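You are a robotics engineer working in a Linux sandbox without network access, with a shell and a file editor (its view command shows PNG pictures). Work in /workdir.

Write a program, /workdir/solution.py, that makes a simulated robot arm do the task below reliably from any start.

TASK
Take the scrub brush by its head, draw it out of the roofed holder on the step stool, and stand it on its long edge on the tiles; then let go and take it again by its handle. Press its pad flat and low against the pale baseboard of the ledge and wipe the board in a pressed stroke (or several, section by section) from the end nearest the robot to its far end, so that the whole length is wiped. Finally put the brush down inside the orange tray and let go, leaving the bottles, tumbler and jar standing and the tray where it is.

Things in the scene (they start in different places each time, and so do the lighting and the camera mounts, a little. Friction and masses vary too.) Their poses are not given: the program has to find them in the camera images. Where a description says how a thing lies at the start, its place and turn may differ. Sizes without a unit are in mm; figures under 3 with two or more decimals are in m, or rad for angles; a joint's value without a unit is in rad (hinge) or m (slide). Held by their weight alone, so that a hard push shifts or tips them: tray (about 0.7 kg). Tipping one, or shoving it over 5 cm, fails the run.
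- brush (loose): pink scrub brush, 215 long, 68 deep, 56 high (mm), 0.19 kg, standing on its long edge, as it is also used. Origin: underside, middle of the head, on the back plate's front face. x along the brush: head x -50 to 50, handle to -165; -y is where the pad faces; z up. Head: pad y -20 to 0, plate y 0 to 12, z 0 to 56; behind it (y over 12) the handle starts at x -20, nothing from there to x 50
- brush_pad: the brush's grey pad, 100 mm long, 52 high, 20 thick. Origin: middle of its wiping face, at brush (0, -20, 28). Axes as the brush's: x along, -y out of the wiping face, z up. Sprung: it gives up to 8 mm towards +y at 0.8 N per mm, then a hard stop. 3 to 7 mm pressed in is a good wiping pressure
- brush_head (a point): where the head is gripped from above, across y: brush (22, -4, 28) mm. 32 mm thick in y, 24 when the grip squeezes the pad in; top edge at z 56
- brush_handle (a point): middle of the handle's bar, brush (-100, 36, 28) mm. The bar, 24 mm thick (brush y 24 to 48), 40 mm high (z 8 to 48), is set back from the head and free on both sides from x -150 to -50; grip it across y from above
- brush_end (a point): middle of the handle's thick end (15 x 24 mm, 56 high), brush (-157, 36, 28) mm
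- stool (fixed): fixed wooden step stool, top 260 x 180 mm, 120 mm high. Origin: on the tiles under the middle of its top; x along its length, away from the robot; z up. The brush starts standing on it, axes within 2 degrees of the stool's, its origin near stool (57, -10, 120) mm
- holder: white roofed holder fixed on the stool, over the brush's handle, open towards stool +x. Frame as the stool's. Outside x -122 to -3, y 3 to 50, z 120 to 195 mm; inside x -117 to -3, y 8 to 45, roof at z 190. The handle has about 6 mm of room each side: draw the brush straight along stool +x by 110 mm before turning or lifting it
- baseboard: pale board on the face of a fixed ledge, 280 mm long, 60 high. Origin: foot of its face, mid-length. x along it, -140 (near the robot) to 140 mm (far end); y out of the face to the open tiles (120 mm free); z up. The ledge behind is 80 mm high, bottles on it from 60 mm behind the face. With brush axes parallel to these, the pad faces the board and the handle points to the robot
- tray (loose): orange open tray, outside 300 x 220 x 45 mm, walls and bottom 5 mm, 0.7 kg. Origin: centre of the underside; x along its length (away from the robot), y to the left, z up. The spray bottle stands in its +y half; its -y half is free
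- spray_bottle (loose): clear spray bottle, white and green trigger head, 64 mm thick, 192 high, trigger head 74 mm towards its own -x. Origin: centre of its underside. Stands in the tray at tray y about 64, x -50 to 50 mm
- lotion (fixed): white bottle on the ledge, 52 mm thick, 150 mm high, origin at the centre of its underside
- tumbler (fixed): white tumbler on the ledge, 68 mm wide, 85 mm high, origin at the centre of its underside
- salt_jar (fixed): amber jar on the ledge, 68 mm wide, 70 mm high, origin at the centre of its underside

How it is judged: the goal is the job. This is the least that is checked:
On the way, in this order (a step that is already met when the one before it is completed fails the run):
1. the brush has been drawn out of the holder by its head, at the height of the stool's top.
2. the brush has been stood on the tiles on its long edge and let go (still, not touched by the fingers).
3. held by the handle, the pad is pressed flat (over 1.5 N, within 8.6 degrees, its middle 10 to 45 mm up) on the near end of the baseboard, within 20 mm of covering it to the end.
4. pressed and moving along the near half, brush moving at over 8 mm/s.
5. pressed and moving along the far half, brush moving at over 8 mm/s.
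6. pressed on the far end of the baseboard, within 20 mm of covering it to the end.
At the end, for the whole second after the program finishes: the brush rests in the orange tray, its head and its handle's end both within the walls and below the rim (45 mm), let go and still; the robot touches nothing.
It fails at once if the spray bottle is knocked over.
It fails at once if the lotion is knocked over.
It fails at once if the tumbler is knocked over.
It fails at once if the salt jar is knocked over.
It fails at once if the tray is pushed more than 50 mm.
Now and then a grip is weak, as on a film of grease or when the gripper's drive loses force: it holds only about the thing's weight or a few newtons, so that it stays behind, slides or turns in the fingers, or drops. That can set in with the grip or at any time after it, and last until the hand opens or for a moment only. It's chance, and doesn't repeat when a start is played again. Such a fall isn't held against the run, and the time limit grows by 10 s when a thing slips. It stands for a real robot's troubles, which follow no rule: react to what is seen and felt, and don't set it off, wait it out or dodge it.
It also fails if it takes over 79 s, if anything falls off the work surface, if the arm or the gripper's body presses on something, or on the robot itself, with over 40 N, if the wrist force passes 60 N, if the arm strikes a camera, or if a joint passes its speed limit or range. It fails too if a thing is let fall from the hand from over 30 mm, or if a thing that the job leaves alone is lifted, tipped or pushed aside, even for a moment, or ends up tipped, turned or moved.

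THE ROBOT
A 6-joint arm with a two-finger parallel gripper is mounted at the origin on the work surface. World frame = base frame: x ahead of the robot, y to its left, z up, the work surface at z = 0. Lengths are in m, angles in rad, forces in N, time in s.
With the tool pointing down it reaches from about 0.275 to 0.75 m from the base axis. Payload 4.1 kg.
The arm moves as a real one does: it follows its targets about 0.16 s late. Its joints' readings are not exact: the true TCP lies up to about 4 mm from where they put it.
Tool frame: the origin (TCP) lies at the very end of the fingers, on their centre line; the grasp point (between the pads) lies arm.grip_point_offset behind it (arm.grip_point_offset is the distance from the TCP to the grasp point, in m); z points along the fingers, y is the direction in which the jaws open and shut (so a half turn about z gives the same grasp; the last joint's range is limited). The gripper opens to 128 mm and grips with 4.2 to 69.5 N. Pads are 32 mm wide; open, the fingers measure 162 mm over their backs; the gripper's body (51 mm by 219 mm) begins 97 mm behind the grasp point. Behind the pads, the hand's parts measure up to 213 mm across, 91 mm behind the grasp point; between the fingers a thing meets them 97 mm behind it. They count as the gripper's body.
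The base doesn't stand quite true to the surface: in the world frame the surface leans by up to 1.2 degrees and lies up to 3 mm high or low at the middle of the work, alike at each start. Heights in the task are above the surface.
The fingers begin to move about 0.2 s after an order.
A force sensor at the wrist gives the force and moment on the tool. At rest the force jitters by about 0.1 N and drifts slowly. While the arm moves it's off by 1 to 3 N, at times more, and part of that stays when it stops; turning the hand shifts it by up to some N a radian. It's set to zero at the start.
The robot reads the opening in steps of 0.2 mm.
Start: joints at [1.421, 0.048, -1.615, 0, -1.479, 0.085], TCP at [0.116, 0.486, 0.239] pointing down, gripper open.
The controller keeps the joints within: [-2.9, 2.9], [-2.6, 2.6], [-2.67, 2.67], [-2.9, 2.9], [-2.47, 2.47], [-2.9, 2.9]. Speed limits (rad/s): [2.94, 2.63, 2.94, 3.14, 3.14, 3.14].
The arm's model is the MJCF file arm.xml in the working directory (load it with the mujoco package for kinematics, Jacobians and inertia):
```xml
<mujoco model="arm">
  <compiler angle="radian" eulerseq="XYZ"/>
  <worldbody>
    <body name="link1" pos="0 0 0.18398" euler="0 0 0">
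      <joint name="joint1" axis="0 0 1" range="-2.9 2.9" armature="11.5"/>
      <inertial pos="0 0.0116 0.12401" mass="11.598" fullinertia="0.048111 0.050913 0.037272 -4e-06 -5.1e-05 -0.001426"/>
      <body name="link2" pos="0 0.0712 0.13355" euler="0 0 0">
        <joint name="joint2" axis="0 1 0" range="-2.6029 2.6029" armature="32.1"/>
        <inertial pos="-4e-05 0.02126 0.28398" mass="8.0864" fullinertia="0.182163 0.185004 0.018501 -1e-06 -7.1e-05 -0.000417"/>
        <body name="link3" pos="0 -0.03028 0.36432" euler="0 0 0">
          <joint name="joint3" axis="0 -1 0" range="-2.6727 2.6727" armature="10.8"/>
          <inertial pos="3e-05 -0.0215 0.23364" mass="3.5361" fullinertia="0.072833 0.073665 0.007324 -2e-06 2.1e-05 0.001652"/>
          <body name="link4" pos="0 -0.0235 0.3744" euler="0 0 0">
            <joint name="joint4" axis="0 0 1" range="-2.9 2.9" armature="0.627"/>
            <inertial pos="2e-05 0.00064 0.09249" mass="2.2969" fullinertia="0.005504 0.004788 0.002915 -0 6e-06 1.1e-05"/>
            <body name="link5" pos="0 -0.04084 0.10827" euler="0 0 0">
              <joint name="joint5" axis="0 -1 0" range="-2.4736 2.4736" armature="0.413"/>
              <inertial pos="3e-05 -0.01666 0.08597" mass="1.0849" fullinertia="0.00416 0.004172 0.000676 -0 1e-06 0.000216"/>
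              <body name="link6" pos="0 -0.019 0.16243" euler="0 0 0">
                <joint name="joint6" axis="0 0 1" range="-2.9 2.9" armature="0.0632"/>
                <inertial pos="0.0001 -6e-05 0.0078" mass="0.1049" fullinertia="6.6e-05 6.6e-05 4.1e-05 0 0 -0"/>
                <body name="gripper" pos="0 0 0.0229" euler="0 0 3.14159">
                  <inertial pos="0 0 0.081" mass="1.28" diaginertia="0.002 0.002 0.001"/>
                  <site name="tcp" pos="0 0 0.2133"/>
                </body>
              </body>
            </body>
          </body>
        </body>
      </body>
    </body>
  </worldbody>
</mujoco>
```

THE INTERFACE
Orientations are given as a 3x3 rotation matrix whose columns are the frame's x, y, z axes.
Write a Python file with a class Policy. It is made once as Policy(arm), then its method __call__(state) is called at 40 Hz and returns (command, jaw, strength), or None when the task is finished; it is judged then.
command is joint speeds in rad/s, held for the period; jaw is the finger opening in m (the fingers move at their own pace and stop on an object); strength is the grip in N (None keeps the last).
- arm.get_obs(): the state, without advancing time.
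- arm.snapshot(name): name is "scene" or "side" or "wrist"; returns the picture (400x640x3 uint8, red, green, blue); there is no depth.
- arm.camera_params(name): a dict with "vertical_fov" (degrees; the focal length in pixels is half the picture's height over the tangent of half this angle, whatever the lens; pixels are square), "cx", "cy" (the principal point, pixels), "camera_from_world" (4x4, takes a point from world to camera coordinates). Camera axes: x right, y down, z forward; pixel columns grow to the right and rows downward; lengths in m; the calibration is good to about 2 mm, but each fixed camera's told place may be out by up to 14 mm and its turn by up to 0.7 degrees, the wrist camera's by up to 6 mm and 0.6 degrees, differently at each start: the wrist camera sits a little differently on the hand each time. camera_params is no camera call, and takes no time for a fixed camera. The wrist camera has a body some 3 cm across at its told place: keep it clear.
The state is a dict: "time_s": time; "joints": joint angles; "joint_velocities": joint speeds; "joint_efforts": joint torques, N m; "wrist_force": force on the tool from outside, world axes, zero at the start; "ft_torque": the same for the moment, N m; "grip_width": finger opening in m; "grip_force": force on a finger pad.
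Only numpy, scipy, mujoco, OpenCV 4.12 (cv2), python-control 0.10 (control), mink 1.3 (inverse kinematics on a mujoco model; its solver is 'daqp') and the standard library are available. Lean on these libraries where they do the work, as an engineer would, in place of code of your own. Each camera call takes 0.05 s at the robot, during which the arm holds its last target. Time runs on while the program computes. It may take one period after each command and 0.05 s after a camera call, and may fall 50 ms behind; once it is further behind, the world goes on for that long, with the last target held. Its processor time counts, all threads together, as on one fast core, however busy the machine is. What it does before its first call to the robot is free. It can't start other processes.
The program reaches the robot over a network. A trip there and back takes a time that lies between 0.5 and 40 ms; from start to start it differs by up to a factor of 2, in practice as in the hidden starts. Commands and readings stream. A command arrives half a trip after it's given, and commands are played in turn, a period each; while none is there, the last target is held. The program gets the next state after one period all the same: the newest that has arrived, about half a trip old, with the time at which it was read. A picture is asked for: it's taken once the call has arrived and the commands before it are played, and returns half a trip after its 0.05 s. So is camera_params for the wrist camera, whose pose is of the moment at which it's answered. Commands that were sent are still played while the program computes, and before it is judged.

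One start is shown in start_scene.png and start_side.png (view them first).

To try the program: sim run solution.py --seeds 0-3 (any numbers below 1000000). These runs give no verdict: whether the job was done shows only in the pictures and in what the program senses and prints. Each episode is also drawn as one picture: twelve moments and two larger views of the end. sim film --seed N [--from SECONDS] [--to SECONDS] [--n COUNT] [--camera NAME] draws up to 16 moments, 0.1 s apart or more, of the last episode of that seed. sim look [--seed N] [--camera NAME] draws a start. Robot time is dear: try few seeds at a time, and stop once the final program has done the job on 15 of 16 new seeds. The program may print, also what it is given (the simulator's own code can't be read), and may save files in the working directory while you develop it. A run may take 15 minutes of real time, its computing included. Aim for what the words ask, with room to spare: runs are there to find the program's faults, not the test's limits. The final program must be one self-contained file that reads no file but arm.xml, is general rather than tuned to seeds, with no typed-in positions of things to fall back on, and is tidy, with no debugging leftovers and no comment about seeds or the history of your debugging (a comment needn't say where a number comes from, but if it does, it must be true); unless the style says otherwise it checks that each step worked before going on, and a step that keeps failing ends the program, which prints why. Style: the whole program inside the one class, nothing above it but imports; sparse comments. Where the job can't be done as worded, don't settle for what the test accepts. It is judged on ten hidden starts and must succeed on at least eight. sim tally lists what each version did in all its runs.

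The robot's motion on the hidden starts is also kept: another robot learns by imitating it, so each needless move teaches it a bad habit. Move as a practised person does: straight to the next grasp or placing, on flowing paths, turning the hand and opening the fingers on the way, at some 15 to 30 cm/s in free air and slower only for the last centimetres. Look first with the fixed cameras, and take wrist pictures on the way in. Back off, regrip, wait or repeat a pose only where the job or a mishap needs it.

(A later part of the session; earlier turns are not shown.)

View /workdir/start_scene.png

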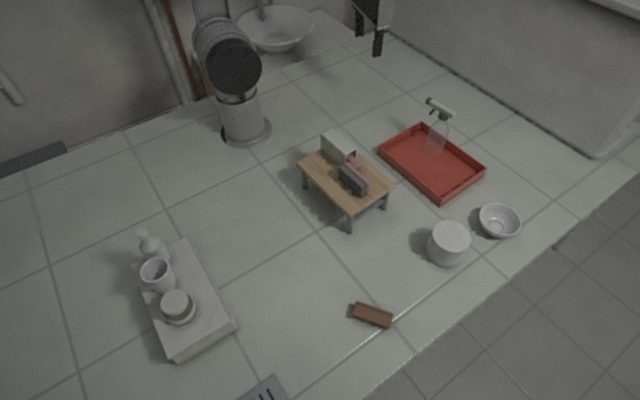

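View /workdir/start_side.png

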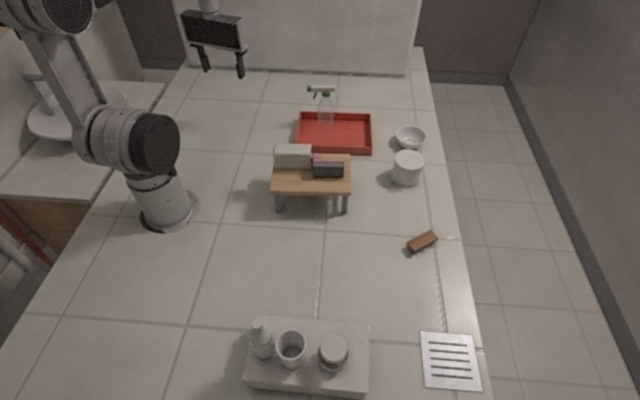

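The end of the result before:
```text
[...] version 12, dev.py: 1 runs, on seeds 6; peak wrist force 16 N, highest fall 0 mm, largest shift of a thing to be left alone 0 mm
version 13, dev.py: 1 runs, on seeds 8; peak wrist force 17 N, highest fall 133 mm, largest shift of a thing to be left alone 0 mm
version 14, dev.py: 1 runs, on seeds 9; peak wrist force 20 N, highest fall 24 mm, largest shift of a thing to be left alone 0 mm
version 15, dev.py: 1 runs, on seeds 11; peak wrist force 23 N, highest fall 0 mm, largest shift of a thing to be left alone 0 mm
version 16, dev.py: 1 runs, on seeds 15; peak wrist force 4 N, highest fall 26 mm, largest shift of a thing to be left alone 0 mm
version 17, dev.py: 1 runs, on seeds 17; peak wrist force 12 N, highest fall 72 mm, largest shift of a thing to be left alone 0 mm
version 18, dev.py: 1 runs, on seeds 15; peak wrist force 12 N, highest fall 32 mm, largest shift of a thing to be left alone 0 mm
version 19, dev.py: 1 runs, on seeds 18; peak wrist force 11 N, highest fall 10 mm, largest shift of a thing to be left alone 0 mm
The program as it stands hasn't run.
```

View /workdir/pics/film_62_15.png

```bash
cd /workdir && python -c "
import pickle
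R=pickle.load(open('data/r20.pkl','rb'))
print('\n'.join(R['ev']))
for i,f in enumerate(R['fits']): print(i,round(f[0],2),{k:round(v,2) for k,v in f[2].items()})
" | sed 's/np.float64//g' | head -90
```

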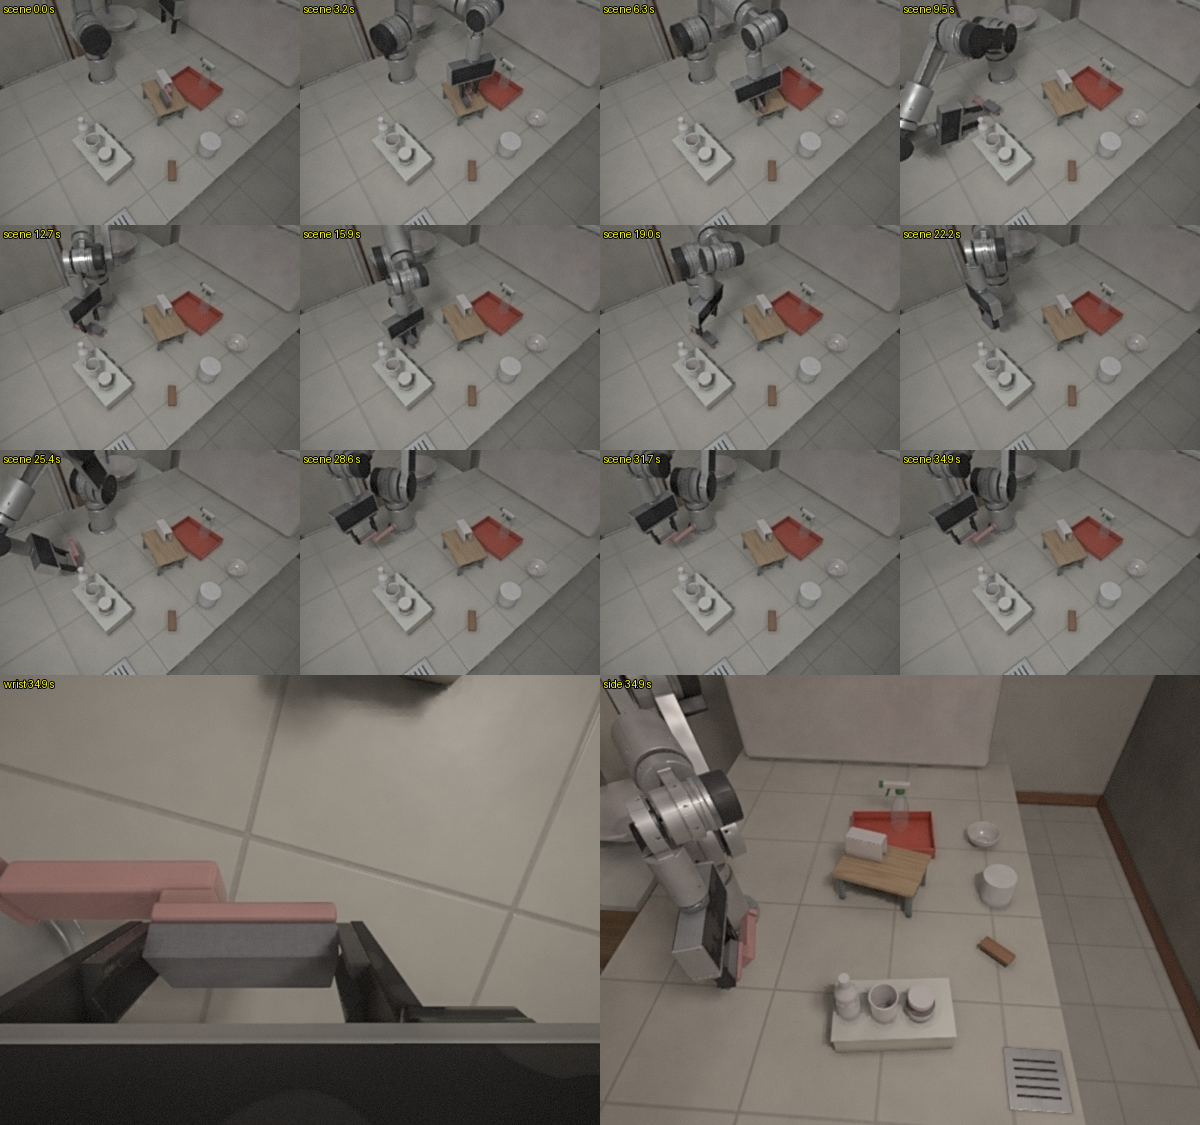

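```text
0.25 survey {'stool': [471.4, 160.1, -16.8], 'tray': [480.8, 425.8, 4.4], 'ledge': [528.1, -209.8, 5.4], 'bottle': [29.0, 61.0, -5.7]}
4.12 took [20.5, 0.0, 26.7, 0.0, -0.1, 0.0] w 0.0229
5.33 place [-258.0, -22.6, 18.3, 0.0, -0.0, 65.9]
11.26 found [256.8, -208.9, 48.0, 23.7, -0.0, -90.0] [(0.34), (0.38), (0.97), (0.95), (0.16), (0.21), (0.24), (0.32)]
13.66 took [0.6, 6.8, 28.0, -0.1, -0.0, 90.0] w 0.0557
13.66 place [-168.0, 52.0, 48.0, 0.0, -0.0, -90.0]
15.81 let go, off by [0.8, -0.2, -0.4]
17.67 found [359.6, -182.1, 48.1, 5.9, -0.0, -90.0] [(0.2), (0.32), (0.88), (0.89), (0.22), (0.22), (0.31), (0.33)]
21.02 took [-0.0, -1.8, 25.6, -270.0, -45.0, 0.0] w 0.0996
21.02 place [-273.0, -48.0, 0.0, 0.0, -0.0, 0.0]
24.15 let go, off by [0.4, -0.7, 0.8]
27.27 found [161.1, -154.1, 36.5, -69.9, -20.6, 90.0] [(0.23), (0.24), (0.07), (0.16), (0.17), (0.17), (0.27), (0.34)]
28.66 found [160.8, -151.9, 36.5, -69.6, -20.6, 90.0] [(0.2), (0.23), (0.09), (0.11), (0.16), (0.14), (0.26), (0.32)]
30.06 found [169.3, -171.4, 60.4, -69.3, -19.9, 82.8] [(0.17), (0.2), (0.08), (0.11), (0.17), (0.18), (0.26), (0.36)]
31.43 found [162.5, -157.6, 36.5, -69.7, -20.6, 90.0] [(0.19), (0.18), (0.08), (0.11), (0.17), (0.16), (0.27), (0.33)]
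32.83 found [162.0, -156.7, 36.5, -69.8, -20.6, 90.0] [(0.19), (0.24), (0.09), (0.11), (0.16), (0.18), (0.27), (0.33)]
0 0.09 {'hand': (1.0)}
1 0.25 {'stool': (0.96), 'tray': (1.0)}
2 0.25 {'stool': (0.97), 'tray': (0.99), 'ledge': (0.99), 'brush': (0.93)}
3 2.33 {'stool': (0.75), 'tray': (0.85), 'ledge': 0.0, 'brush': (0.51)}
4 3.12 {'stool': (0.95), 'tray': (0.94), 'ledge': (1.0), 'brush': (0.82)}
5 11.26 {'brush': (0.34)}
6 11.26 {'brush': (0.38)}
7 11.26 {'brush': (0.97)}
8 11.26 {'brush': (0.95)}
9 11.26 {'brush': (0.16)}
10 11.26 {'brush': (0.21)}
11 11.26 {'brush': (0.24)}
12 11.26 {'brush': (0.32)}
13 12.71 {'stool': 0.0, 'tray': 0.0, 'ledge': (0.57), 'brush': (0.69)}
14 17.67 {'brush': (0.2)}
15 17.67 {'brush': (0.32)}
16 17.67 {'brush': (0.88)}
17 17.67 {'brush': (0.89)}
18 17.67 {'brush': (0.22)}
19 17.67 {'brush': (0.22)}
20 17.67 {'brush': (0.31)}
21 17.67 {'brush': (0.33)}
22 19.68 {'stool': 0.0, 'tray': 0.0, 'ledge': (0.6), 'brush': (0.82)}
23 26.18 {'stool': 0.0, 'tray': 0.0, 'ledge': (1.0), 'brush': (0.05)}
24 27.27 {'brush': (0.23)}
25 27.27 {'brush': (0.24)}
26 27.27 {'brush': (0.07)}
27 27.27 {'brush': (0.16)}
28 27.27 {'brush': (0.17)}
29 27.27 {'brush': (0.17)}
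30 27.27 {'brush': (0.27)}
31 27.27 {'brush': (0.34)}
32 28.66 {'brush': (0.2)}
33 28.66 {'brush': (0.23)}
34 28.66 {'brush': (0.09)}
35 28.66 {'brush': (0.11)}
36 28.66 {'brush': (0.16)}
37 28.66 {'brush': (0.14)}
38 28.66 {'brush': (0.26)}
39 28.66 {'brush': (0.32)}
40 30.06 {'brush': (0.17)}
41 30.06 {'brush': (0.2)}
42 30.06 {'brush': (0.08)}
43 30.06 {'brush': (0.11)}
44 30.06 {'brush': (0.17)}
45 30.06 {'brush': (0.18)}
46 30.06 {'brush': (0.26)}
47 30.06 {'brush': (0.36)}
48 31.43 {'brush': (0.19)}
49 31.43 {'brush': (0.18)}
50 31.43 {'brush': (0.08)}
51 31.43 {'brush': (0.11)}
52 31.43 {'brush': (0.17)}
53 31.43 {'brush': (0.16)}
54 31.43 {'brush': (0.27)}
55 31.43 {'brush': (0.33)}
56 32.83 {'brush': (0.19)}
57 32.83 {'brush': (0.24)}
58 32.83 {'brush': (0.09)}
59 32.83 {'brush': (0.11)}
60 32.83 {'brush': (0.16)}
61 32.83 {'brush': (0.18)}
62 32.83 {'brush': (0.27)}
63 32.83 {'brush': (0.33)}
```

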